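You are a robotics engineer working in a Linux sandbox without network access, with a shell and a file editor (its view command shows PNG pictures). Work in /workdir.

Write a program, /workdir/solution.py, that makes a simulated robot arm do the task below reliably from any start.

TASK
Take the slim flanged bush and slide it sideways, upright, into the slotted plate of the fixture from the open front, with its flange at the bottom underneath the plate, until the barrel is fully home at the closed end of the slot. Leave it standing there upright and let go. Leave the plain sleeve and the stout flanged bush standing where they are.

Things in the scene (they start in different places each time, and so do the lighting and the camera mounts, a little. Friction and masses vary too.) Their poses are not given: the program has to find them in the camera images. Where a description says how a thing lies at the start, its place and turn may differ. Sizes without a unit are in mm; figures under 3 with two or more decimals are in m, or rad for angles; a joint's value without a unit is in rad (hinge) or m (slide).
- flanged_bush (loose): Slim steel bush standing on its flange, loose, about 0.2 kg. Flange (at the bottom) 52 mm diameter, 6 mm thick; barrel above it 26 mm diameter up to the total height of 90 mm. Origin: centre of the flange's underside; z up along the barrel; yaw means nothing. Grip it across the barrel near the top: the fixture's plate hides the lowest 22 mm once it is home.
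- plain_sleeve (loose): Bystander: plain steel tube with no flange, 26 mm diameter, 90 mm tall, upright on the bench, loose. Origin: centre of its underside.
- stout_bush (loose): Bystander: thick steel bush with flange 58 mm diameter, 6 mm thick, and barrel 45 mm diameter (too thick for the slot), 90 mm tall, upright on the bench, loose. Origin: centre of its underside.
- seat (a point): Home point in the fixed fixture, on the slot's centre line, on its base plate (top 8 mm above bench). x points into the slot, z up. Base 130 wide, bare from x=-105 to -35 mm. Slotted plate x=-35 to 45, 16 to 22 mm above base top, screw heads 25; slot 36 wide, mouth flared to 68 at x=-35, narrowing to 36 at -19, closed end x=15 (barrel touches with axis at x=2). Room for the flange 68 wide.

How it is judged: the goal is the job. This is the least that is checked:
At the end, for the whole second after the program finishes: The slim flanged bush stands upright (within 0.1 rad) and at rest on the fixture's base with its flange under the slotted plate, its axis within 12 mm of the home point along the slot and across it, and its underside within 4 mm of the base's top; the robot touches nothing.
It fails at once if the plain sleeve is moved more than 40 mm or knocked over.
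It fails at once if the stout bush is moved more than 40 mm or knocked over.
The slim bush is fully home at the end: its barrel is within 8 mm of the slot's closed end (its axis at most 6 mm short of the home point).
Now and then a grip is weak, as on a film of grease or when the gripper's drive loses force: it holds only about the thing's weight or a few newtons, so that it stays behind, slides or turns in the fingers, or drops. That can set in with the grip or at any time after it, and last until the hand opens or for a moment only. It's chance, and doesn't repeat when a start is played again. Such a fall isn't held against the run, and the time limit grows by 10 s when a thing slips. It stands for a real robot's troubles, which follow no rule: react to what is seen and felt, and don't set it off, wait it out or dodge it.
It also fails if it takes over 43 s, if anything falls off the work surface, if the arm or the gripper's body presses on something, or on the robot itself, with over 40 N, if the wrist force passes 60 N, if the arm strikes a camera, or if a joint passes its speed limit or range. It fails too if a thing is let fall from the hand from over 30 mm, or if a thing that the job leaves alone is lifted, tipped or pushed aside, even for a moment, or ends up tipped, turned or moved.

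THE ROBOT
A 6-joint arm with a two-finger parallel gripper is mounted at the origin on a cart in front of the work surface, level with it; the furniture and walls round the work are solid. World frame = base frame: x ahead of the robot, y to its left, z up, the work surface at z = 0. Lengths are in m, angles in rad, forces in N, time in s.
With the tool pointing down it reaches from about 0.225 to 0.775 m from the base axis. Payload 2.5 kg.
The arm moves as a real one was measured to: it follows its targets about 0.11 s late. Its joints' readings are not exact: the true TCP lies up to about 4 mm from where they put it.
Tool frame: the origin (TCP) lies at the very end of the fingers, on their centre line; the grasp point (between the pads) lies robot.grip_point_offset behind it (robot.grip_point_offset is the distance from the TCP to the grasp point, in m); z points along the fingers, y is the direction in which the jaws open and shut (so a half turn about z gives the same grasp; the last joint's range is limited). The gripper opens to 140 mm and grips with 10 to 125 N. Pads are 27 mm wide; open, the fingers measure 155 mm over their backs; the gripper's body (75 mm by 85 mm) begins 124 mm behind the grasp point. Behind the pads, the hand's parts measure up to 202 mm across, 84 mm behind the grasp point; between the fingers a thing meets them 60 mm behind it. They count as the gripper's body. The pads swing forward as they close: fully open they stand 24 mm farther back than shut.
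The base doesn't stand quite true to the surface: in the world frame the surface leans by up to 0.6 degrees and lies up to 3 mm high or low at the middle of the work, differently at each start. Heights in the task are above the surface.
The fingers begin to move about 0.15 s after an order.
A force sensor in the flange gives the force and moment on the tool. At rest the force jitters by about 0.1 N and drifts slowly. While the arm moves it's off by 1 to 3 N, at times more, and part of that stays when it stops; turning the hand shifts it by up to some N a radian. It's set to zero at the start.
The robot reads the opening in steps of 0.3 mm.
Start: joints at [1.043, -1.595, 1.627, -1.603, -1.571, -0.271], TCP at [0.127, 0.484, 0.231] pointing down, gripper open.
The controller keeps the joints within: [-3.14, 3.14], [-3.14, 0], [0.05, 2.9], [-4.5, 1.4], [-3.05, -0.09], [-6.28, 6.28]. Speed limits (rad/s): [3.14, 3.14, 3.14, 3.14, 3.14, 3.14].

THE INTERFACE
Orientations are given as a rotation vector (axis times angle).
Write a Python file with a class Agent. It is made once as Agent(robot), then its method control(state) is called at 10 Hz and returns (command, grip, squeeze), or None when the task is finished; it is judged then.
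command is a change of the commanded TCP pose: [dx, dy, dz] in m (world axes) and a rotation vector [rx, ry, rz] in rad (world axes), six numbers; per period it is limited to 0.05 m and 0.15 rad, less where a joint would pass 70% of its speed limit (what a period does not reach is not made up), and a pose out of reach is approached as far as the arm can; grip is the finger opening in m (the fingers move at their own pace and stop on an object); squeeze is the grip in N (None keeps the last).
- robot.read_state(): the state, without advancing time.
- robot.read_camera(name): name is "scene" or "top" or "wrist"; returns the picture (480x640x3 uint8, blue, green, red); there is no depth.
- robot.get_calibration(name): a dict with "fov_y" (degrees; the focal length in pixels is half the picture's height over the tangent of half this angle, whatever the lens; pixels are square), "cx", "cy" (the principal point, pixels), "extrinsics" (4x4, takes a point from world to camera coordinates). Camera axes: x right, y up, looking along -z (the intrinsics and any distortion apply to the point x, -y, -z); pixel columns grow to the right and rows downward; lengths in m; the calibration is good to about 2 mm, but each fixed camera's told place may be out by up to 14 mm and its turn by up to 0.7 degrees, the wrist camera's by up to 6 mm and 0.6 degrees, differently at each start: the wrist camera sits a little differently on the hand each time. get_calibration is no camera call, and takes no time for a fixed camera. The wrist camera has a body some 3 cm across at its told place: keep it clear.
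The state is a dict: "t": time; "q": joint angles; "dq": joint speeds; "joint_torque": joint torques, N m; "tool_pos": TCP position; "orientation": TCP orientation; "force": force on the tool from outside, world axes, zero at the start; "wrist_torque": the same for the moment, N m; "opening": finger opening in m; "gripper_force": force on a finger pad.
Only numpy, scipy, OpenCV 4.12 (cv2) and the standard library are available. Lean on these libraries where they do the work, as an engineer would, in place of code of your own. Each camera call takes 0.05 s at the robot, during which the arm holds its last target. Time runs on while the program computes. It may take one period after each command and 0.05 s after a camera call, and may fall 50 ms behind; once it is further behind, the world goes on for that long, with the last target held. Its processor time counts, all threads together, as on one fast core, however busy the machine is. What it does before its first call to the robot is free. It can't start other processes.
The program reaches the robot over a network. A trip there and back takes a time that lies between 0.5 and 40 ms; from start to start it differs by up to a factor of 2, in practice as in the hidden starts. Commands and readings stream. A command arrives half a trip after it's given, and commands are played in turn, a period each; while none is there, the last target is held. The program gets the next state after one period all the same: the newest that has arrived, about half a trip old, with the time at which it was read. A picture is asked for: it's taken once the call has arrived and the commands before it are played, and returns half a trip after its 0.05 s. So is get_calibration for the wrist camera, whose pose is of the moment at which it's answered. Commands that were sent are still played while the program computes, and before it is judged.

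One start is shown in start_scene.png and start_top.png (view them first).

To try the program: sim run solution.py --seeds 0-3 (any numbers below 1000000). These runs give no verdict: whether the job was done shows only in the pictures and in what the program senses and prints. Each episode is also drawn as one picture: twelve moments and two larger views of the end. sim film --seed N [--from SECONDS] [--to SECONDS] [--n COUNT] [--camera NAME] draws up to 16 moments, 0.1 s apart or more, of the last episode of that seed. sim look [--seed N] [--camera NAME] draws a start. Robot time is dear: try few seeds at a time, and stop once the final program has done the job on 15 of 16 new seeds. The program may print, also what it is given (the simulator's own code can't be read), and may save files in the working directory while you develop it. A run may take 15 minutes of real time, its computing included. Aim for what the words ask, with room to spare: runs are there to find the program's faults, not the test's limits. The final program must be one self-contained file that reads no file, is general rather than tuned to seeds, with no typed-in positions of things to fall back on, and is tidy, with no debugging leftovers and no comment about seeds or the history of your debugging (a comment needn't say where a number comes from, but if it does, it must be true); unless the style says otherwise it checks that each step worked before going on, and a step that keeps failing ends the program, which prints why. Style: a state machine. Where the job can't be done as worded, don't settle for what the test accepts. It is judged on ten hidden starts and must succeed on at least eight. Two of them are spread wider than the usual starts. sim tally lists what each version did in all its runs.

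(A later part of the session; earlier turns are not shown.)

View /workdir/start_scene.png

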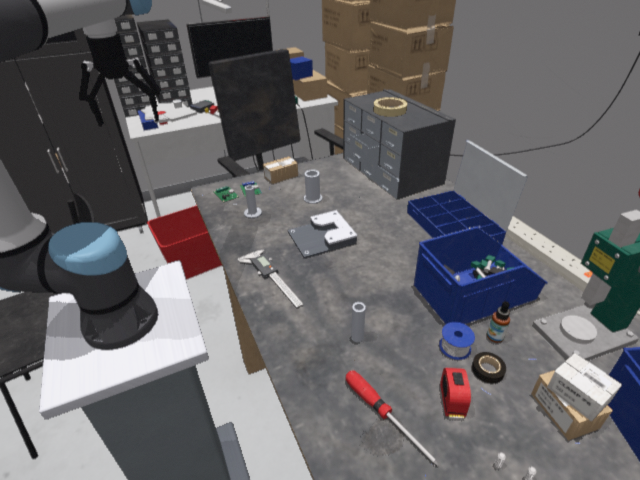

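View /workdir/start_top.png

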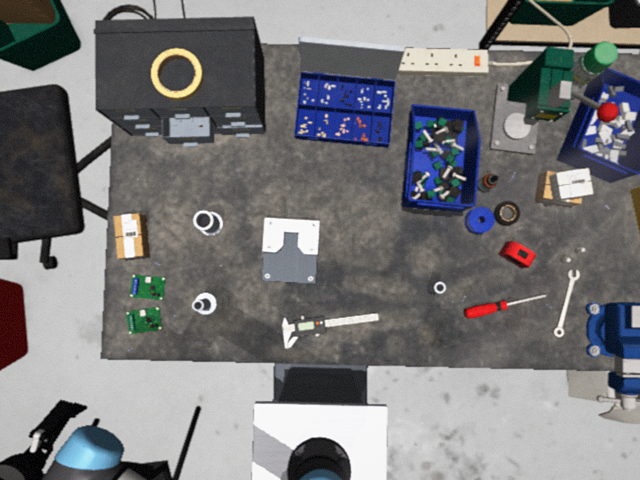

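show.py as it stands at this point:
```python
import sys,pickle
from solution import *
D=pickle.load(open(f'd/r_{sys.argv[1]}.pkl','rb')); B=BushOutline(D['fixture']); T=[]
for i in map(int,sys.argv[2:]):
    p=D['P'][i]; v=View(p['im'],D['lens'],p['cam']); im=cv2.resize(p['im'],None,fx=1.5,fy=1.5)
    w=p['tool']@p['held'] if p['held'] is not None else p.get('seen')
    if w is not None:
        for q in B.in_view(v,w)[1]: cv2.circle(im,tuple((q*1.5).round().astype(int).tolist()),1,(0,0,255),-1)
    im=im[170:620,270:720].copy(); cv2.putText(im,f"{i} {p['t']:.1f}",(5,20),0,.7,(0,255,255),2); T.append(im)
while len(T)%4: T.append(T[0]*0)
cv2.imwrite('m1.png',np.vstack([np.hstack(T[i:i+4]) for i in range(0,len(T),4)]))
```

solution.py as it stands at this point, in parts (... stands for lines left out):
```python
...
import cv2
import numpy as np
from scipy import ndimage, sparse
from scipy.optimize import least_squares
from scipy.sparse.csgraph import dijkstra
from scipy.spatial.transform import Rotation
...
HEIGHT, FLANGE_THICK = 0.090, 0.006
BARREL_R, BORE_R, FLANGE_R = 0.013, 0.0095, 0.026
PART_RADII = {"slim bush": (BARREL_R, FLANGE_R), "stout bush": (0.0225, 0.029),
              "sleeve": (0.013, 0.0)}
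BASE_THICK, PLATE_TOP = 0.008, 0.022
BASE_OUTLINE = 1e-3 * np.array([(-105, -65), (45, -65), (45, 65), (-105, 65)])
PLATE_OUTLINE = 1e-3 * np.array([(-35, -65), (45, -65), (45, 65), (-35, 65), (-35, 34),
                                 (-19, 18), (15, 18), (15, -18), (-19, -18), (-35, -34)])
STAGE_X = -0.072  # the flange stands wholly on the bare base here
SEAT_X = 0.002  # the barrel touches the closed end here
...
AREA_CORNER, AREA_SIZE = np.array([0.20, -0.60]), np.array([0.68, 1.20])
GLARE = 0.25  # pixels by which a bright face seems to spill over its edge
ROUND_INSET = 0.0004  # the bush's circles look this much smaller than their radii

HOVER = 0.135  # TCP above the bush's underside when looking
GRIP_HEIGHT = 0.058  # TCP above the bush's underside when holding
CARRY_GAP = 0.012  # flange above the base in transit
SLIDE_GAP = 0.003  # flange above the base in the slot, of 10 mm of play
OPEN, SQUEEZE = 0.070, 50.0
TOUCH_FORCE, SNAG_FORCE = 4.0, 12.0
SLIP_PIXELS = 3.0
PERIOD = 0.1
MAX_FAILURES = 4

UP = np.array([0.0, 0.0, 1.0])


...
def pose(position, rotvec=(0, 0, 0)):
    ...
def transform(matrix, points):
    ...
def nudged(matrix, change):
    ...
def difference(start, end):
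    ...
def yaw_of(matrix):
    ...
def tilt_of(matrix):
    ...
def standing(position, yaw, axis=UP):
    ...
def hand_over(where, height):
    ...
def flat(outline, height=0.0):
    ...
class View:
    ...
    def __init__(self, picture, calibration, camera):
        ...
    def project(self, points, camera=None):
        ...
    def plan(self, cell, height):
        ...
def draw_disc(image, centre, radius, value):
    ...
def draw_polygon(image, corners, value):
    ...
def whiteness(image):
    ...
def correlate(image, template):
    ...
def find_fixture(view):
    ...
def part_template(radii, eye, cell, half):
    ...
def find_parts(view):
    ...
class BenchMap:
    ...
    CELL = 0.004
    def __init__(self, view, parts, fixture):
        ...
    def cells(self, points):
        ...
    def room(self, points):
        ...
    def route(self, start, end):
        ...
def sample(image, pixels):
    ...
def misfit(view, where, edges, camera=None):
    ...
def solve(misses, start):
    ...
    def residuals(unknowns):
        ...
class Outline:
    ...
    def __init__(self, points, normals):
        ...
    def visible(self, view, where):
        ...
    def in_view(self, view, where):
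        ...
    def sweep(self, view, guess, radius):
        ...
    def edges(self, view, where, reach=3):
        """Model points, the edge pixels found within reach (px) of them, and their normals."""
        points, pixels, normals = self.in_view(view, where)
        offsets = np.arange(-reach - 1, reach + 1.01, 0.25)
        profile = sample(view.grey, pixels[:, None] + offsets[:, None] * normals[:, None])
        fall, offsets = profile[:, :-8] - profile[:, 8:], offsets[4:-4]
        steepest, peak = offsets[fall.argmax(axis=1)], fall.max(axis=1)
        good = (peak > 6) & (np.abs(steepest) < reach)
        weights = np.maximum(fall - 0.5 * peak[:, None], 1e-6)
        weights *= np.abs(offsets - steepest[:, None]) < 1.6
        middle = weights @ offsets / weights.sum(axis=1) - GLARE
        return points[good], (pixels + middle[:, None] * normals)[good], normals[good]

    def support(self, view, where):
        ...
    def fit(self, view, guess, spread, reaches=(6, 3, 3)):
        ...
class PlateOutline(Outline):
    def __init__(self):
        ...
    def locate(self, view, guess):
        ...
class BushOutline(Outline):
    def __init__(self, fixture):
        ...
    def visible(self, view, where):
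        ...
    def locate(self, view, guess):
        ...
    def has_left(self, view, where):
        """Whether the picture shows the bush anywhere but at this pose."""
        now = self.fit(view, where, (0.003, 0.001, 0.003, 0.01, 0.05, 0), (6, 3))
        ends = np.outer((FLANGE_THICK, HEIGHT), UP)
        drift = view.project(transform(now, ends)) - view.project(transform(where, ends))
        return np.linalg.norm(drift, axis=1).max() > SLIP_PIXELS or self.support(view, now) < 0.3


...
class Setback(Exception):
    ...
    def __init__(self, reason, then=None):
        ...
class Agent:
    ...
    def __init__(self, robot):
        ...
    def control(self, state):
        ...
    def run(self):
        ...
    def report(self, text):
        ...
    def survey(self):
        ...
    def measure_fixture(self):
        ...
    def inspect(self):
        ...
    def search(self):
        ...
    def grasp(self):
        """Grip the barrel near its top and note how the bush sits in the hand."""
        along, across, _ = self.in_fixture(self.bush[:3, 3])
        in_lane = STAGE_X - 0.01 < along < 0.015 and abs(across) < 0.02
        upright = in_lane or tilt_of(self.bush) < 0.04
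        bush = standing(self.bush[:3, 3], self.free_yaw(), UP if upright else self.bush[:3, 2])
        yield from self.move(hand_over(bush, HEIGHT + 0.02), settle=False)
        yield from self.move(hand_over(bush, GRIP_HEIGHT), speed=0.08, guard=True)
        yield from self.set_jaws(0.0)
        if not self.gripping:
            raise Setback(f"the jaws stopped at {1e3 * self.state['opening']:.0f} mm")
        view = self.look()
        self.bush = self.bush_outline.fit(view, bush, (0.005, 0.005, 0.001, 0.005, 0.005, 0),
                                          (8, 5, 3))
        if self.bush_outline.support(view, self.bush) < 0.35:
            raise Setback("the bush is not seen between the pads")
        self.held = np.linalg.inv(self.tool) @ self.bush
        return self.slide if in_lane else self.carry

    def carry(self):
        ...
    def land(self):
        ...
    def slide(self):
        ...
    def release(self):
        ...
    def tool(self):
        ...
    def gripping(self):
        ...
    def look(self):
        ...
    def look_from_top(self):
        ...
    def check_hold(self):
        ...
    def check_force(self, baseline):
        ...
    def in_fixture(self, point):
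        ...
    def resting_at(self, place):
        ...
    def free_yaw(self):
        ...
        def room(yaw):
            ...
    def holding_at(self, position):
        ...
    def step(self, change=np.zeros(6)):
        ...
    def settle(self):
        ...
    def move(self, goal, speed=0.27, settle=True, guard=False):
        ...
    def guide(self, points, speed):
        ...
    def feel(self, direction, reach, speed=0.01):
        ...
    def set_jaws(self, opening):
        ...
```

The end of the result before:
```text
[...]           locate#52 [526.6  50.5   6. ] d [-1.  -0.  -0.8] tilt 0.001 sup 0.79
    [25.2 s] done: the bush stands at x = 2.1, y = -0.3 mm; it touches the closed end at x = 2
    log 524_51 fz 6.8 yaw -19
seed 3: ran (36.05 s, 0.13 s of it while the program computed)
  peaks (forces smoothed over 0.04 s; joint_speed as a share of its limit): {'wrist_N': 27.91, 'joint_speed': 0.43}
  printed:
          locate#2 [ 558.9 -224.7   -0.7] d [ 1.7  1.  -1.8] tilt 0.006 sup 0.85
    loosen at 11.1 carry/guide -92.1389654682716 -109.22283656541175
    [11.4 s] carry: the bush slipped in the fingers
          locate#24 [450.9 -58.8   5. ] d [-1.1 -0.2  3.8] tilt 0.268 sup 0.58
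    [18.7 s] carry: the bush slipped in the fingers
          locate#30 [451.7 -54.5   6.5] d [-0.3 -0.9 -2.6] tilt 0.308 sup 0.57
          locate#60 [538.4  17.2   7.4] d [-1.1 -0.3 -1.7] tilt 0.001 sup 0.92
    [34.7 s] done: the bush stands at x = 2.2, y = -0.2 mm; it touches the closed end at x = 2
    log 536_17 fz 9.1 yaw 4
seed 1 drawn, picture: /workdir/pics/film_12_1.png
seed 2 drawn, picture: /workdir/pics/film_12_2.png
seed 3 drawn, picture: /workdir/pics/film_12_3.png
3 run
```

```bash
cd /workdir; python3 show.py 536_17 22 23 24 25 26 27 28 29 30 31 33 36 45 59 60; awk '/^11.1/,/^27.0/' d/r_536_17.txt | grep -v -e settle -e '/move ' | head -130
```

View /workdir/m1.png

```text
11.10 carry/guide [ -92.1 -109.2   71.1] F[ 0.5 -3.1 -3.2] op 23.4 gf 49.6
      watch#22 drift [0.3 0.1] sup 0.81
11.27 carry/guide [-91.8 -95.8  71.1] F[-0.5 -3.2 -4. ] op 23.4 gf 49.6
      watch#23 drift [2.  4.9] sup 0.14
carry: the bush slipped in the fingers
11.70 release/feel [-89.9 -69.8  71.3] F[-0.1 -2.3 -0.4] op 26.8 gf 0.2
11.80 release/feel [-89.8 -69.8  71.1] F[-0.4 -2.1 -0.3] op 26.8 gf 0.3
11.90 release/feel [-89.8 -69.8  69.9] F[ 0.2 -2.2 -0.4] op 26.8 gf 0.3
12.00 release/feel [-89.8 -69.8  68.4] F[ 0.6 -1.7 -0.3] op 26.8 gf 0.3
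12.10 release/feel [-89.8 -69.8  66.8] F[-0.1 -2.4  0.2] op 26.8 gf 0.3
12.20 release/feel [-89.8 -69.8  65.2] F[-0.2 -2.1 -0.1] op 26.8 gf 0.3
12.30 release/feel [-89.8 -69.8  63.6] F[-0.  -2.1  0.2] op 26.8 gf 0.3
12.40 release/feel [-89.8 -69.8  62. ] F[ 0.2 -2.4  0.8] op 26.8 gf 0.3
12.50 release/feel [-89.8 -69.8  60.4] F[ 0.1 -2.2  0.2] op 26.8 gf 0.3
12.60 release/feel [-89.8 -69.8  58.8] F[ 0.2 -1.8  0.2] op 26.8 gf 0.3
12.70 release/feel [-89.8 -69.8  57.2] F[-0.3 -2.1 -0.2] op 26.8 gf 0.3
12.80 release/feel [-89.8 -69.8  55.6] F[-0.3 -2.2  0.3] op 26.8 gf 0.3
12.90 release/feel [-89.8 -69.8  54. ] F[ 0.  -1.6 -0.2] op 26.8 gf 0.3
13.00 release/feel [-89.8 -69.8  52.4] F[ 0.  -2.  -0.4] op 26.8 gf 0.3
13.10 release/feel [-89.8 -69.8  50.8] F[-0.1 -2.  -0. ] op 26.8 gf 0.3
13.20 release/feel [-89.8 -69.8  49.2] F[-0.  -2.   0.2] op 26.8 gf 0.3
13.30 release/feel [-89.8 -69.8  47.6] F[-0.3 -2.3 -0. ] op 26.8 gf 0.3
13.40 release/feel [-89.9 -69.7  46.2] F[ 0.3 -2.2 -0.2] op 26.8 gf 0.3
13.50 release/set_jaws [-89.9 -69.7  45.8] F[ 0.3 -2.  -0.4] op 26.8 gf 0.3
13.60 release/set_jaws [-89.9 -69.7  45.7] F[ 0.1 -1.8 -0.3] op 26.8 gf 0.3
13.70 release/set_jaws [-89.9 -69.7  45.7] F[ 0.3 -1.3 -0.7] op 32.9 gf 0.0
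13.80 release/set_jaws [-89.9 -69.7  45.6] F[-0.2 -1.6 -1.1] op 57.6 gf 0.2
13.90 release/set_jaws [-89.9 -69.7  45.6] F[-0.2 -1.6 -1.1] op 69.8 gf 0.1
      locate#24 [450.9 -58.8   5. ] d [-1.1 -0.2  3.8] tilt 0.268 sup 0.58
16.67 grasp/set_jaws [-90.4 -85.3  51.8] F[-0.3 -1.5 -0.5] op 69.8 gf 0.0
16.77 grasp/set_jaws [-90.4 -85.3  51.8] F[-0.4 -1.5 -0.7] op 69.8 gf 0.0
16.87 grasp/set_jaws [-90.4 -85.3  51.8] F[-0.4 -1.6 -1.1] op 64.1 gf 0.0
16.97 grasp/set_jaws [-90.4 -85.3  51.8] F[-0.4 -1.8 -1. ] op 39.3 gf 0.0
17.07 grasp/set_jaws [-90.2 -85.5  52. ] F[-1.1 -2.3  3. ] op 23.4 gf 49.4
17.17 carry/guide [-90.2 -85.5  52. ] F[-0.6 -2.4  3. ] op 23.4 gf 49.4
      watch#26 drift [0.2 0.1] sup 0.84
17.33 carry/guide [-90.4 -85.4  52.3] F[-0.2 -1.5 -3.9] op 23.4 gf 48.9
      watch#27 drift [0.2 0.1] sup 0.82
17.50 carry/guide [-90.5 -85.3  56.6] F[-0.2 -1.5 -4.9] op 23.4 gf 48.9
      watch#28 drift [0.3 0.1] sup 0.79
18.62 carry/guide [-90.3 -69.8  70.6] F[ 0.7 -2.3 -3.4] op 22.7 gf 54.8
      watch#29 drift [2.4 3.4] sup 0.79
carry: the bush slipped in the fingers
18.99 release/feel [-89.4 -63.7  70.6] F[ 0.6 -1.7 -3. ] op 22.7 gf 54.8
19.09 release/feel [-89.4 -63.7  70.4] F[ 0.3 -1.7 -2.9] op 22.7 gf 54.8
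19.19 release/feel [-89.4 -63.7  69.2] F[-0.1 -1.9 -3.1] op 22.7 gf 54.8
19.29 release/feel [-89.4 -63.7  67.6] F[ 0.1 -2.1 -2.5] op 22.7 gf 54.8
19.39 release/feel [-89.4 -63.7  66. ] F[ 0.1 -2.2 -2.6] op 22.7 gf 54.8
19.49 release/feel [-89.4 -63.7  64.4] F[ 0.1 -2.1 -2.6] op 22.7 gf 54.8
19.59 release/feel [-89.4 -63.7  62.8] F[ 0.4 -2.  -2.6] op 22.7 gf 54.8
19.69 release/feel [-89.4 -63.7  61.2] F[ 0.8 -1.5 -2.3] op 22.7 gf 54.8
19.79 release/feel [-89.4 -63.7  59.6] F[ 0.7 -2.1 -2.4] op 22.7 gf 54.8
19.89 release/feel [-88.8 -64.1  58.8] F[-2.8 -1.2 20.6] op 22.7 gf 57.0
20.19 release/set_jaws [-89.4 -63.7  59.4] F[ 0.  -1.5 -2.7] op 22.7 gf 54.9
20.29 release/set_jaws [-89.4 -63.7  59.5] F[-0.2 -1.5 -3. ] op 22.7 gf 54.9
20.39 release/set_jaws [-89.4 -63.7  59.5] F[-0.2 -1.9 -0.9] op 28.8 gf 0.0
20.49 release/set_jaws [-89.2 -63.8  59.6] F[ 0.1 -1.5 -0.8] op 53.6 gf 0.0
20.59 release/set_jaws [-89.3 -63.8  59.6] F[ 0.3 -1.5 -1.2] op 69.8 gf 0.1
      locate#30 [451.7 -54.5   6.5] d [-0.3 -0.9 -2.6] tilt 0.308 sup 0.57
23.36 grasp/set_jaws [-89.2 -83.3  52.7] F[ 0.8 -1.1 -0.7] op 69.8 gf 0.0
23.46 grasp/set_jaws [-89.2 -83.3  52.7] F[ 0.7 -1.2 -0.6] op 69.8 gf 0.0
23.56 grasp/set_jaws [-89.2 -83.3  52.7] F[ 0.4 -0.7 -0.6] op 64.1 gf 0.0
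23.66 grasp/set_jaws [-89.2 -83.3  52.7] F[ 0.6 -1.2 -0.6] op 39.3 gf 0.0
23.76 grasp/set_jaws [-89.  -83.6  52.9] F[ 0.  -2.4  2.7] op 23.4 gf 49.4
23.86 carry/guide [-89.  -83.5  52.9] F[ 0.2 -2.1  2.8] op 23.4 gf 49.4
      watch#32 drift [0.3 0.1] sup 0.82
24.02 carry/guide [-89.2 -83.4  53.2] F[ 0.8 -0.5 -3.2] op 23.4 gf 49.0
      watch#33 drift [0.3 0.1] sup 0.81
24.19 carry/guide [-89.3 -83.3  57.2] F[-0.1 -1.  -4.4] op 23.4 gf 49.0
      watch#34 drift [0.2 0.1] sup 0.81
25.32 carry/guide [-89.1 -65.4  71. ] F[-0.  -1.3 -2.8] op 23.4 gf 48.9
      watch#35 drift [0.6 0.2] sup 0.79
25.43 carry/guide [-89.1 -64.8  71. ] F[-0.2 -2.3 -2.7] op 23.4 gf 48.9
      watch#36 drift [0.7 0.3] sup 0.78
25.59 carry/guide [-88.9 -58.7  71. ] F[ 0.1 -3.5 -2.7] op 23.4 gf 48.9
      watch#37 drift [0.7 0.2] sup 0.81
25.76 carry/guide [-88.2 -47.3  71. ] F[-0.2 -2.2 -2.3] op 23.4 gf 48.9
      watch#38 drift [0.7 0.3] sup 0.77
25.93 carry/guide [-87.2 -35.5  71. ] F[ 0.4 -3.1 -2.7] op 23.4 gf 48.9
      watch#39 drift [0.6 0.3] sup 0.80
26.09 carry/guide [-85.6 -23.8  71. ] F[-0.6 -1.6 -4.3] op 23.4 gf 48.9
      watch#40 drift [0.6 0.2] sup 0.81
26.26 carry/guide [-82.2 -12.6  70.9] F[-0.3 -2.4 -2.6] op 23.4 gf 48.9
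      watch#41 drift [0.6 0.3] sup 0.81
26.43 land/guide [-76.5  -3.2  71. ] F[ 0.4 -2.5 -2.9] op 23.4 gf 48.9
      watch#42 drift [0.7 0.2] sup 0.78
26.59 land/guide [-72.7   1.   70.8] F[ 0.6 -1.4 -2.8] op 23.4 gf 48.9
      watch#43 drift [0.7 0.2] sup 0.81
26.76 land/guide [-72.4   1.4  69.2] F[ 0.5 -1.7 -3. ] op 23.4 gf 48.9
      watch#44 drift [0.7 0.3] sup 0.80
```

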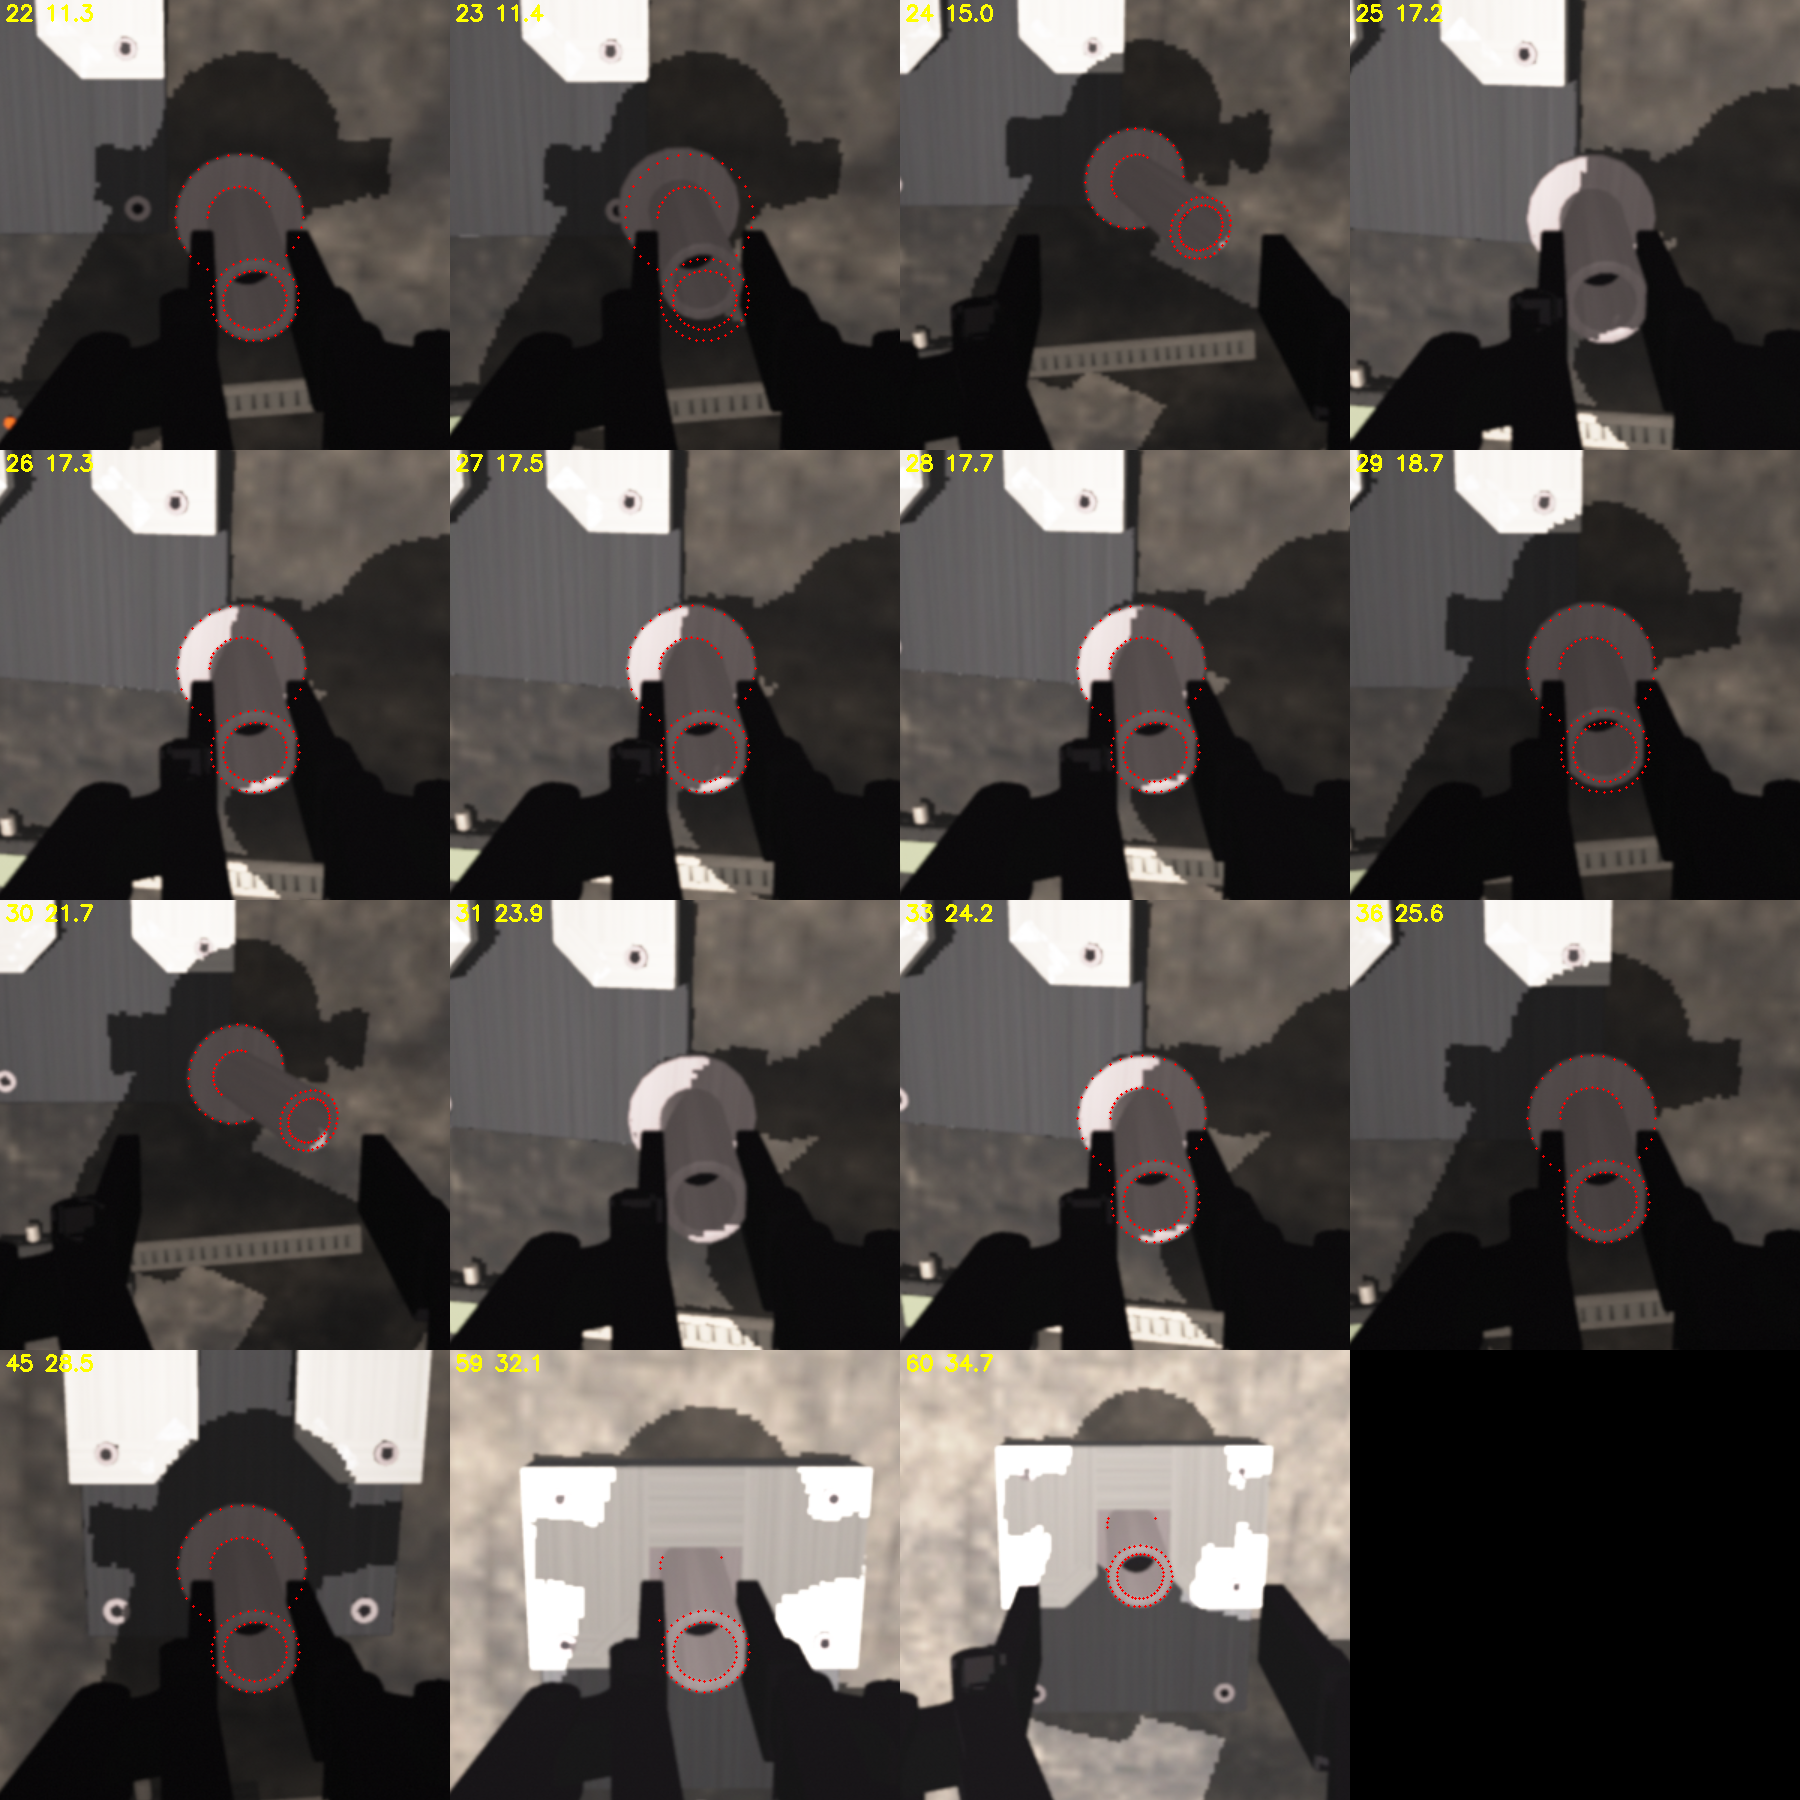

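```bash
cd /workdir; python3 - <<'E'
s=open('solution.py').read()
s=s.replace("(peak > 6) &","(peak > 2 + 0.03 * profile.mean(axis=1)) &").replace("SLIP_PIXELS = 3.0","SLIP_PIXELS = 4.5").replace("0.05, 0), (6, 3))","0.05, 0), (7, 3))")
s=s.replace('''        return np.linalg.norm(drift, axis=1).max() > SLIP_PIXELS or self.support(view, now) < 0.3''','''        return np.linalg.norm(drift, axis=1).max() > SLIP_PIXELS or self.support(view, now) < 0.45''').replace("self.bush) < 0.35","self.bush) < 0.45")
open('solution.py','w').write(s)
E
sed -i 's/(6, 3)/(7, 3)/' dbg_tail.py
cat > t4.py <<'E'
from solution import *
import pickle,glob,collections
R=collections.defaultdict(list); S=[];N=[];L=[]
for f in glob.glob('d/r_*.pkl'):
    D=pickle.load(open(f,'rb')); B=BushOutline(D['fixture'])
    for i,p in enumerate(D['P']):
        v=View(p['im'],D['lens'],p['cam'])
        if p['held'] is not None and i%3==0:
            w=p['tool']@p['held']
            if B.has_left(v,w): print('left',f,i); continue
            S.append(B.support(v,w))
            for d in [(0,0,3,0),(0,0,6,0),(0,0,9,0),(0,0,14,0),(0,0,20,0),(3,0,0,0),(-5,0,0,0),(10,0,0,0),(-7,0,0,100),(14,0,0,-200)]:
                R[d].append(B.has_left(v,nudged(w,np.r_[d[:3],0,d[3],0]*1e-3)))
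        if p.get('seen') is not None:
            w=B.locate(v,p['bush']@pose((.02,-.02,0))); L.append((round(B.support(v,w),2),round(np.linalg.norm((w-p['seen'])[:3,3])*1e3,1)))
        if i==1:
            for d in [(0,0,0),(-.07,0,0),(-.07,.06,0),(.1,0,0)]: N.append(B.locate(v,D['fixture']@pose(d)) is None)
print({k:round(np.mean(v),2) for k,v in R.items()}); print(np.sort(S)[:5],np.array(L).T,np.mean(N))
E
python3 t4.py
```

```text
{(0, 0, 3, 0): np.float64(0.0), (0, 0, 6, 0): np.float64(1.0), (0, 0, 9, 0): np.float64(1.0), (0, 0, 14, 0): np.float64(1.0), (0, 0, 20, 0): np.float64(1.0), (3, 0, 0, 0): np.float64(1.0), (-5, 0, 0, 0): np.float64(1.0), (10, 0, 0, 0): np.float64(1.0), (-7, 0, 0, 100): np.float64(0.99), (14, 0, 0, -200): np.float64(1.0)}
[0.77586207 0.77586207 0.78813559 0.79220779 0.79310345] [[0.85 0.86 0.79 0.92 0.97 0.94 0.91 0.96 0.78 0.96 0.95 0.92 0.9  0.79
  0.98 0.83]
 [0.   0.2  0.4  0.   0.   0.   0.   0.   0.   0.   0.   0.1  0.   0.1
  0.   0.  ]] 1.0
```

```bash
cd /workdir; (cat solution.py dbg_tail.py; cat <<'E'
BenchMap.room=lambda s,p:0
_l2=BushOutline.locate; CNT=[0]
def l2(s,v,g):
    CNT[0]+=1
    return None if CNT[0]==1 else _l2(s,v,g)
BushOutline.locate=l2
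Agent.free_yaw=lambda s:yaw_of(s.fixture)+np.radians(50)
E
) > inj.py; sim run inj.py --seeds 7; sim run solution.py --seeds 100-103
```

```text
seed 7: ran (30.39 s, 0.14 s of it while the program computed)
  peaks (forces smoothed over 0.04 s; joint_speed as a share of its limit): {'wrist_N': 12.85, 'joint_speed': 0.43}
  printed:
    [ 6.0 s] inspect: the bush is not seen standing; it may have fallen over
          locate#3 [ 373.1 -226.5   -1.2] d [-0.9  0.  -2.7] tilt 0.008 sup 0.82
          locate#69 [513.6  35.1   9.7] d [-0.7 -0.5  0.2] tilt 0.002 sup 0.83
    [29.0 s] done: the bush stands at x = 2.8, y = -0.6 mm; it touches the closed end at x = 2
    log 510_36 fz 9.5 yaw -12
seed 7 drawn, picture: /workdir/pics/film_13_7.png
1 run
seed 100: ran (22.21 s, 0.19 s of it while the program computed)
  peaks (forces smoothed over 0.04 s; joint_speed as a share of its limit): {'wrist_N': 18.04, 'joint_speed': 0.43}
  printed:
    [20.8 s] done: the bush stands at x = 2.3, y = -0.0 mm; it touches the closed end at x = 2
seed 101: ran (21.75 s, 0.15 s of it while the program computed)
  peaks (forces smoothed over 0.04 s; joint_speed as a share of its limit): {'wrist_N': 14.13, 'joint_speed': 0.43}
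  printed:
    [20.4 s] done: the bush stands at x = 1.9, y = 0.5 mm; it touches the closed end at x = 2
seed 102: ran (23.03 s, 0.14 s of it while the program computed)
  peaks (forces smoothed over 0.04 s; joint_speed as a share of its limit): {'wrist_N': 15.61, 'joint_speed': 0.43}
  printed:
    [21.7 s] done: the bush stands at x = 2.4, y = -0.4 mm; it touches the closed end at x = 2
seed 103: ran (28.37 s, 0.14 s of it while the program computed)
  peaks (forces smoothed over 0.04 s; joint_speed as a share of its limit): {'wrist_N': 18.51, 'joint_speed': 0.43}
  printed:
    [18.4 s] slide: the bush slipped in the fingers
    [27.0 s] done: the bush stands at x = 2.3, y = 0.2 mm; it touches the closed end at x = 2
seed 100 drawn, picture: /workdir/pics/film_17_100.png
seed 101 drawn, picture: /workdir/pics/film_17_101.png
seed 102 drawn, picture: /workdir/pics/film_17_102.png
seed 103 drawn, picture: /workdir/pics/film_17_103.png
4 run
```

```bash
cd /workdir; p=$(sim film --seed 103 --from 15 --to 28 --n 16 --camera wrist | grep -o '/workdir.*png'); cp $p m2.png; echo $p; awk 'length>100' solution.py; sed -n '/^class Setback/,/def grasp/p' solution.py
```

View /workdir/m2.png

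```text
/workdir/pics/part_0_103.png
class Setback(Exception):
    """A step did not work: why, and the state to go on with (by default, release)."""

    def __init__(self, reason, then=None):
        super().__init__(reason)
        self.then = then


class Agent:
    """Each state is a generator that yields one command a period and returns the next state."""

    def __init__(self, robot):
        self.robot = robot
        self.plate_outline = PlateOutline()
        self.state = robot.read_state()
        self.lens = robot.get_calibration("wrist")
        self.mount = np.linalg.inv(self.lens["extrinsics"] @ self.tool)  # camera in the tool
        self.target = self.tool  # the commanded tool pose
        self.opening = OPEN
        self.top_view = self.parts = self.map = self.bush_outline = None
        self.fixture = self.bush = None  # poses in the world
        self.held = None  # the bush's pose in the tool, while it is gripped
        self.seated = False
        self.machine = self.run()

    def control(self, state):
        self.state = state
        return next(self.machine, None)

    def run(self):
        current, failures = self.survey, {}
        while current is not None:
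            try:
                current = yield from current()
            except Setback as setback:
                failures[current] = failures.get(current, 0) + 1
                self.report(f"{current.__name__}: {setback}")
                if failures[current] == MAX_FAILURES:
                    if self.held is not None:
                        yield from self.release()
                    self.report(f"giving up, {current.__name__} keeps failing: {setback}")
                    return
                current = setback.then or self.release

    def report(self, text):
        print(f"[{self.state['t']:4.1f} s] {text}")

    # ---- states

    def survey(self):
        """Find the fixture and the three parts from above."""
        yield self.step()
        self.top_view = self.look_from_top()
        self.fixture, self.parts = find_fixture(self.top_view), find_parts(self.top_view)
        missing = [name for name in PART_RADII if name not in self.parts]
        if self.fixture is None or missing:
            raise Setback(f"the top camera does not show the {', '.join(missing) or 'fixture'}",
                          self.survey)
        return self.measure_fixture

    def measure_fixture(self):
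        """Two views, with the hand turned between them, give the fixture and the camera mount."""
        sights = []
        for turn, height in ((1.3, 0.16), (0.0, HOVER)):
            spot = self.fixture @ pose((-0.02, 0, 0), UP * turn)
            yield from self.move(hand_over(spot, height))
            view = self.look()
            seen = self.plate_outline.locate(view, self.fixture)
            if seen is None:
                raise Setback("the wrist camera does not show the plate", self.measure_fixture)
            sights.append((view, self.plate_outline.edges(view, seen)))

        start = standing((*seen[:2, 3], BASE_THICK), yaw_of(seen))
        mount_spread = (0.003, 0.003, 0.003, 0.005, 0.005, 0.005)
        fixture_spread = (0.02, 0.02, 0.003, 0.005, 0.005, 0.05)
        fitted = solve(lambda u: np.concatenate([
            misfit(view, nudged(start, u[:6] * fixture_spread), edges,
                   nudged(view.camera, u[6:] * mount_spread)) for view, edges in sights]),
            np.zeros(12))
        self.mount = nudged(self.mount, fitted[6:] * mount_spread)
        seen = nudged(start, fitted[:6] * fixture_spread)

        top_error = seen[:2, 3] - self.fixture[:2, 3]
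        self.top_view.camera[:2, 3] += top_error
        self.parts = {name: place + top_error for name, place in self.parts.items()}
        self.fixture = standing(seen[:3, 3], yaw_of(seen))
        self.map = BenchMap(self.top_view, self.parts, self.fixture)
        self.bush_outline = BushOutline(self.fixture)
        self.bush = self.resting_at(self.parts["slim bush"])
        return self.inspect

    def inspect(self):
        """Measure the free-standing bush from above, and finish if it is home."""
        yield from self.move(hand_over(self.bush, HOVER))
        seen = self.bush_outline.locate(self.look(), self.bush)
        if seen is None:
            raise Setback("the bush is not seen standing; it may have fallen over", self.search)
        self.bush = seen
        along, across, _ = self.in_fixture(seen[:3, 3])
        if abs(along - SEAT_X) < 0.0035 and abs(across) < 0.007 and tilt_of(seen) < 0.05:
            self.report(f"done: the bush stands at x = {1e3 * along:.1f}, y = {1e3 * across:.1f} "
                        f"mm; it touches the closed end at x = {1e3 * SEAT_X:.0f}")
            return None
        if self.seated:
            self.seated = False
            raise Setback("the bush was let go but is not home", self.grasp)
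        return self.grasp

    def search(self):
        """Look for the bush with the top camera; failing that, inspect from another angle."""
        bearing = np.arctan2(self.bush[1, 3], self.bush[0, 3]) + 0.8
        aside = standing((0.4 * np.cos(bearing), 0.4 * np.sin(bearing), 0), yaw_of(self.bush))
        yield from self.move(hand_over(aside, 0.2))
        place = find_parts(self.look_from_top()).get("slim bush")
        if place is None:
            self.bush = self.bush @ pose((0, 0, 0), UP * 0.6)
        else:
            self.bush = self.resting_at(place)
        return self.inspect

    def grasp(self):
```

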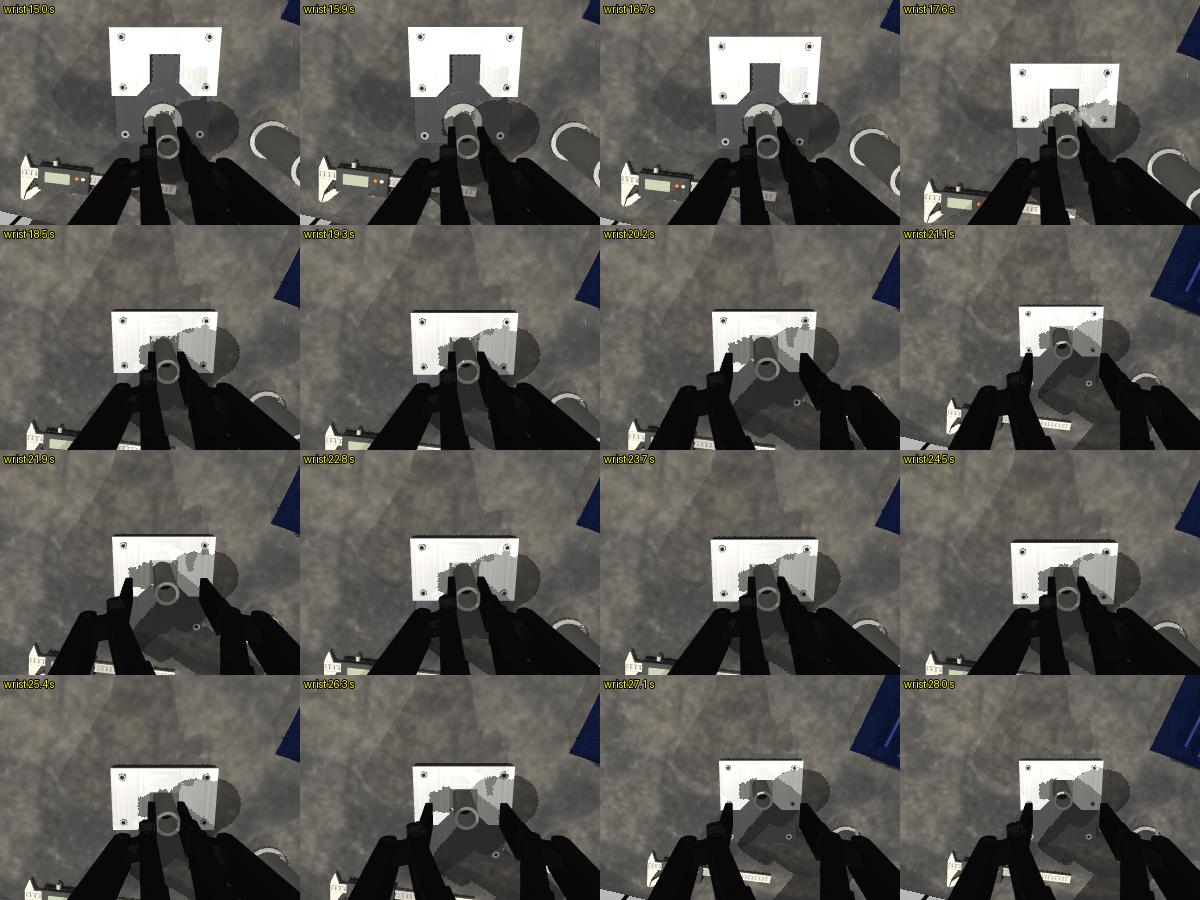

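```bash
cd /workdir; cat solution.py dbg_tail.py > dbg.py; sim run dbg.py --seeds 103; f=$(ls -t d/r_*.txt | head -1); grep -e watch -e slipped $f | tail -22
```

```text
seed 103: ran (24.19 s, 0.13 s of it while the program computed)
  peaks (forces smoothed over 0.04 s; joint_speed as a share of its limit): {'wrist_N': 6.23, 'joint_speed': 0.43}
  printed:
          locate#2 [369.3 288.7  -3.3] d [ 1.   1.9 -1.9] tilt 0.003 sup 0.79
    [20.4 s] slide: the closed end of the slot was not felt
          locate#57 [531.2 -59.2   6.3] d [-6.9 -1.8 -0.4] tilt 0.002 sup 0.90
    [22.8 s] done: the bush stands at x = 0.9, y = 0.2 mm; it touches the closed end at x = 2
    log 530_-59 fz 6.7 yaw 17
seed 103 drawn, picture: /workdir/pics/film_18_103.png
1 run
      watch#35 drift [0.4 0.1] sup 0.79
      watch#36 drift [0.1 0.1] sup 0.86
      watch#37 drift [0.3 0.1] sup 0.82
      watch#38 drift [0.2 0.1] sup 0.85
      watch#39 drift [0.2 0.1] sup 0.85
      watch#40 drift [0.2 0.1] sup 0.85
      watch#41 drift [0.9 1.5] sup 0.85
      watch#42 drift [1.  1.5] sup 0.84
      watch#43 drift [1.1 1.5] sup 0.80
      watch#44 drift [0.9 1.5] sup 0.86
      watch#45 drift [0.9 1.5] sup 0.84
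      watch#46 drift [0.9 1.5] sup 0.83
      watch#47 drift [0.9 1.5] sup 0.83
      watch#48 drift [0.8 1.5] sup 0.84
      watch#49 drift [0.6 1.5] sup 0.85
      watch#50 drift [0.4 1.5] sup 0.80
      watch#51 drift [0.5 1.5] sup 0.76
      watch#52 drift [0.5 1.5] sup 0.80
      watch#53 drift [1.  1.5] sup 0.79
      watch#54 drift [0.3 1.5] sup 0.84
      watch#55 drift [1.  1.5] sup 0.82
      watch#56 drift [1.4 0.4] sup 0.86
```

```bash
cd /workdir; awk '/^14.[0-9]/,/^21.9/' d/r_530_-59.txt | cut -c1-95; python3 show.py 530_-59 40 41 55 56
```

View /workdir/m1.png

```text
14.14 carry/guide [-88.5  30.5  70.4] F[-1.8 -1.  -3.2] op 23.4 gf 48.9
      watch#36 drift [0.1 0.1] sup 0.86
14.31 carry/guide [-82.6  18.   70.4] F[-2.8  0.5 -2.5] op 23.4 gf 48.9
      watch#37 drift [0.3 0.1] sup 0.82
14.47 land/guide [-76.5   6.4  70.4] F[-1.4 -1.2 -3.1] op 23.4 gf 48.9
      watch#38 drift [0.2 0.1] sup 0.85
14.64 land/guide [-72.8   0.8  70.3] F[-0.7 -2.  -3. ] op 23.4 gf 48.9
      watch#39 drift [0.2 0.1] sup 0.85
14.81 land/guide [-72.5   0.4  68.7] F[-0.9 -0.9 -2.8] op 23.4 gf 48.9
      watch#40 drift [0.2 0.1] sup 0.85
14.97 land/feel/settle [-72.6   0.5  65.9] F[-1.1 -2.1 -2.9] op 23.4 gf 48.9
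15.14 land/feel/settle [-72.6   0.5  64.5] F[-1.6 -1.7 -3.3] op 23.4 gf 48.9
15.24 land/feel [-72.6   0.5  64.4] F[-1.7 -1.9 -2.7] op 23.4 gf 48.9
15.34 land/feel [-72.5   0.4  64.3] F[-1.2 -1.8 -2.8] op 23.4 gf 48.9
15.44 land/feel [-72.5   0.4  63.6] F[-1.8 -1.9 -2.6] op 23.4 gf 48.9
15.54 land/feel [-72.6   0.5  62.6] F[-1.8 -1.3 -2.5] op 23.4 gf 48.9
15.64 land/feel [-72.6   0.5  61.6] F[-1.7 -1.3 -2.8] op 23.4 gf 48.9
15.74 land/feel [-72.6   0.5  60.6] F[-0.4 -1.6 -2.6] op 23.4 gf 48.9
15.84 land/feel [-72.6   0.5  59.6] F[-0.6 -1.5 -2.9] op 23.4 gf 48.9
15.94 land/feel [-72.6   0.5  58.6] F[-1.  -1.7 -3.1] op 23.4 gf 48.9
16.04 land/feel [-72.6   0.5  57.6] F[-0.5 -2.  -2.7] op 23.4 gf 48.9
16.14 land/feel [-72.6   0.5  56.6] F[-1.4 -1.2 -0.6] op 23.4 gf 49.1
16.24 land/feel [-72.3   0.1  56.1] F[-2.  -1.4  6.3] op 23.4 gf 50.0
16.34 land/feel/settle [-72.2   0.1  55.5] F[-0.8 -1.9  4.2] op 23.4 gf 50.6
16.44 land/feel/settle [-72.5   0.4  56. ] F[-0.9 -1.6 -2.1] op 23.4 gf 49.8
      watch#41 drift [0.9 1.5] sup 0.85
16.54 slide/guide [-72.5   0.4  56.4] F[-1.  -1.5 -2.1] op 23.4 gf 49.8
      watch#42 drift [1.  1.5] sup 0.84
16.71 slide/guide [-72.6   0.5  56.7] F[-1.4 -1.6 -2.8] op 23.4 gf 49.8
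      watch#43 drift [1.1 1.5] sup 0.80
16.88 slide/guide [-71.9   0.5  59. ] F[-2.7 -1.6 -3.3] op 23.4 gf 49.8
      watch#44 drift [0.9 1.5] sup 0.86
17.05 slide/guide [-66.9   0.5  59.4] F[-2.6 -1.8 -3.5] op 23.4 gf 49.8
      watch#45 drift [0.9 1.5] sup 0.84
17.22 slide/guide [-61.5   0.5  59.4] F[-1.9 -1.3 -2.7] op 23.4 gf 49.8
      watch#46 drift [0.9 1.5] sup 0.83
17.38 slide/guide [-56.    0.5  59.4] F[-1.7 -0.8 -3.6] op 23.4 gf 49.8
      watch#47 drift [0.9 1.5] sup 0.83
17.55 slide/guide [-50.4   0.5  59.4] F[-2.5 -1.  -3. ] op 23.4 gf 49.8
      watch#48 drift [0.8 1.5] sup 0.84
17.72 slide/guide [-44.9   0.5  59.4] F[-1.6 -1.  -2.9] op 23.4 gf 49.8
      watch#49 drift [0.6 1.5] sup 0.85
17.88 slide/guide [-39.3   0.5  59.4] F[-1.9 -0.8 -3.5] op 23.4 gf 49.8
      watch#50 drift [0.4 1.5] sup 0.80
18.05 slide/guide [-33.8   0.5  59.4] F[-1.3 -1.5 -2.7] op 23.4 gf 49.8
      watch#51 drift [0.5 1.5] sup 0.76
18.22 slide/guide [-28.3   0.5  59.4] F[-1.9 -1.7 -2.8] op 23.4 gf 49.8
      watch#52 drift [0.5 1.5] sup 0.80
18.38 slide/guide [-22.7   0.5  59.4] F[-1.5 -1.5 -3.7] op 23.4 gf 49.8
      watch#53 drift [1.  1.5] sup 0.79
18.55 slide/guide [-17.2   0.5  59.4] F[-1.3 -1.9 -2. ] op 23.4 gf 49.8
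      watch#54 drift [0.3 1.5] sup 0.84
18.72 slide/guide [-11.6   0.5  59.4] F[-2.4 -1.4 -2.6] op 23.4 gf 49.8
      watch#55 drift [1.  1.5] sup 0.82
18.88 slide/feel/settle [-6.4  0.4 59.4] F[-2.  -1.2 -2.5] op 23.4 gf 49.8
19.05 slide/feel/settle [-3.8  0.4 59.3] F[-1.8 -1.4 -2.8] op 23.4 gf 49.8
19.15 slide/feel [-3.6  0.5 59.3] F[-1.3 -0.8 -3. ] op 23.4 gf 49.8
19.25 slide/feel [-3.5  0.5 59.4] F[-1.8 -1.  -2.6] op 23.4 gf 49.8
19.35 slide/feel [-2.7  0.4 59.4] F[-1.6 -0.9 -2.8] op 23.4 gf 49.8
19.45 slide/feel [-1.7  0.4 59.4] F[-1.8 -1.  -2.7] op 23.4 gf 49.8
19.55 slide/feel [-0.8  0.4 59.4] F[-2.3 -1.4 -2.8] op 23.4 gf 49.8
19.65 slide/feel [ 0.2  0.4 59.4] F[-1.5 -1.2 -3.3] op 23.4 gf 49.8
19.75 slide/feel [ 1.2  0.5 59.4] F[-0.8 -1.2 -3.1] op 23.4 gf 49.8
19.85 slide/feel [ 2.2  0.4 59.4] F[-1.4 -1.4 -2.6] op 23.4 gf 49.7
19.95 slide/feel [ 3.2  0.4 59.3] F[-1.5 -1.3 -3.2] op 23.4 gf 49.0
20.05 slide/feel [ 4.2  0.4 59.3] F[-1.8 -1.5 -2.9] op 23.4 gf 48.8
20.15 slide/feel [ 5.2  0.4 59.3] F[-1.7 -1.4 -2.9] op 23.4 gf 48.8
20.25 slide/feel [ 6.2  0.4 59.4] F[-2.8 -2.1 -0.4] op 23.4 gf 48.9
20.35 slide/feel [ 7.1  0.4 59.5] F[-3.5 -1.6  1. ] op 23.4 gf 49.0
      watch#56 drift [1.4 0.4] sup 0.86
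slide: the closed end of the slot was not felt
20.45 release/feel/settle [ 7.3  0.4 59.6] F[-3.4 -2.4  1.3] op 23.4 gf 49.0
20.62 release/feel/settle [ 7.4  0.3 59.6] F[-3.8 -2.   1. ] op 23.4 gf 49.0
20.72 release/feel [ 7.4  0.4 59.6] F[-3.7 -1.9  0.8] op 23.4 gf 49.0
20.82 release/feel [ 7.4  0.3 59.5] F[-4.4 -1.8  3.9] op 23.4 gf 49.3
20.92 release/feel [ 7.6  0.2 59. ] F[-3.5 -1.7  4.6] op 23.4 gf 49.8
21.02 release/feel [ 7.7  0.2 58.1] F[-3.5 -1.9  5.1] op 23.4 gf 50.7
21.12 release/feel/settle [ 7.6  0.2 57.4] F[-2.3 -2.   2.1] op 23.4 gf 51.0
21.22 release/feel/settle [ 7.4  0.4 58.3] F[-1.1 -2.  -2.9] op 23.4 gf 50.6
21.32 release/set_jaws [ 7.5  0.4 58.7] F[-0.5 -1.9 -3.2] op 23.4 gf 50.6
21.42 release/set_jaws [ 7.4  0.4 58.8] F[-0.8 -1.8 -3.4] op 23.4 gf 50.6
21.52 release/set_jaws [ 7.4  0.4 58.8] F[-0.6 -1.9 -0.6] op 29.2 gf 0.0
21.62 release/set_jaws [ 7.6  0.3 59. ] F[-0.7 -1.9 -0.9] op 53.9 gf 0.0
21.72 release/set_jaws [ 7.6  0.3 59. ] F[-0.8 -2.  -0.7] op 69.8 gf 0.0
21.82 release/move [ 7.6  0.3 59. ] F[-0.7 -2.4 -0.8] op 69.8 gf 0.0
21.92 release/move [ 7.5  0.4 59.4] F[-0.7 -2.2 -1.5] op 69.8 gf 0.0
```

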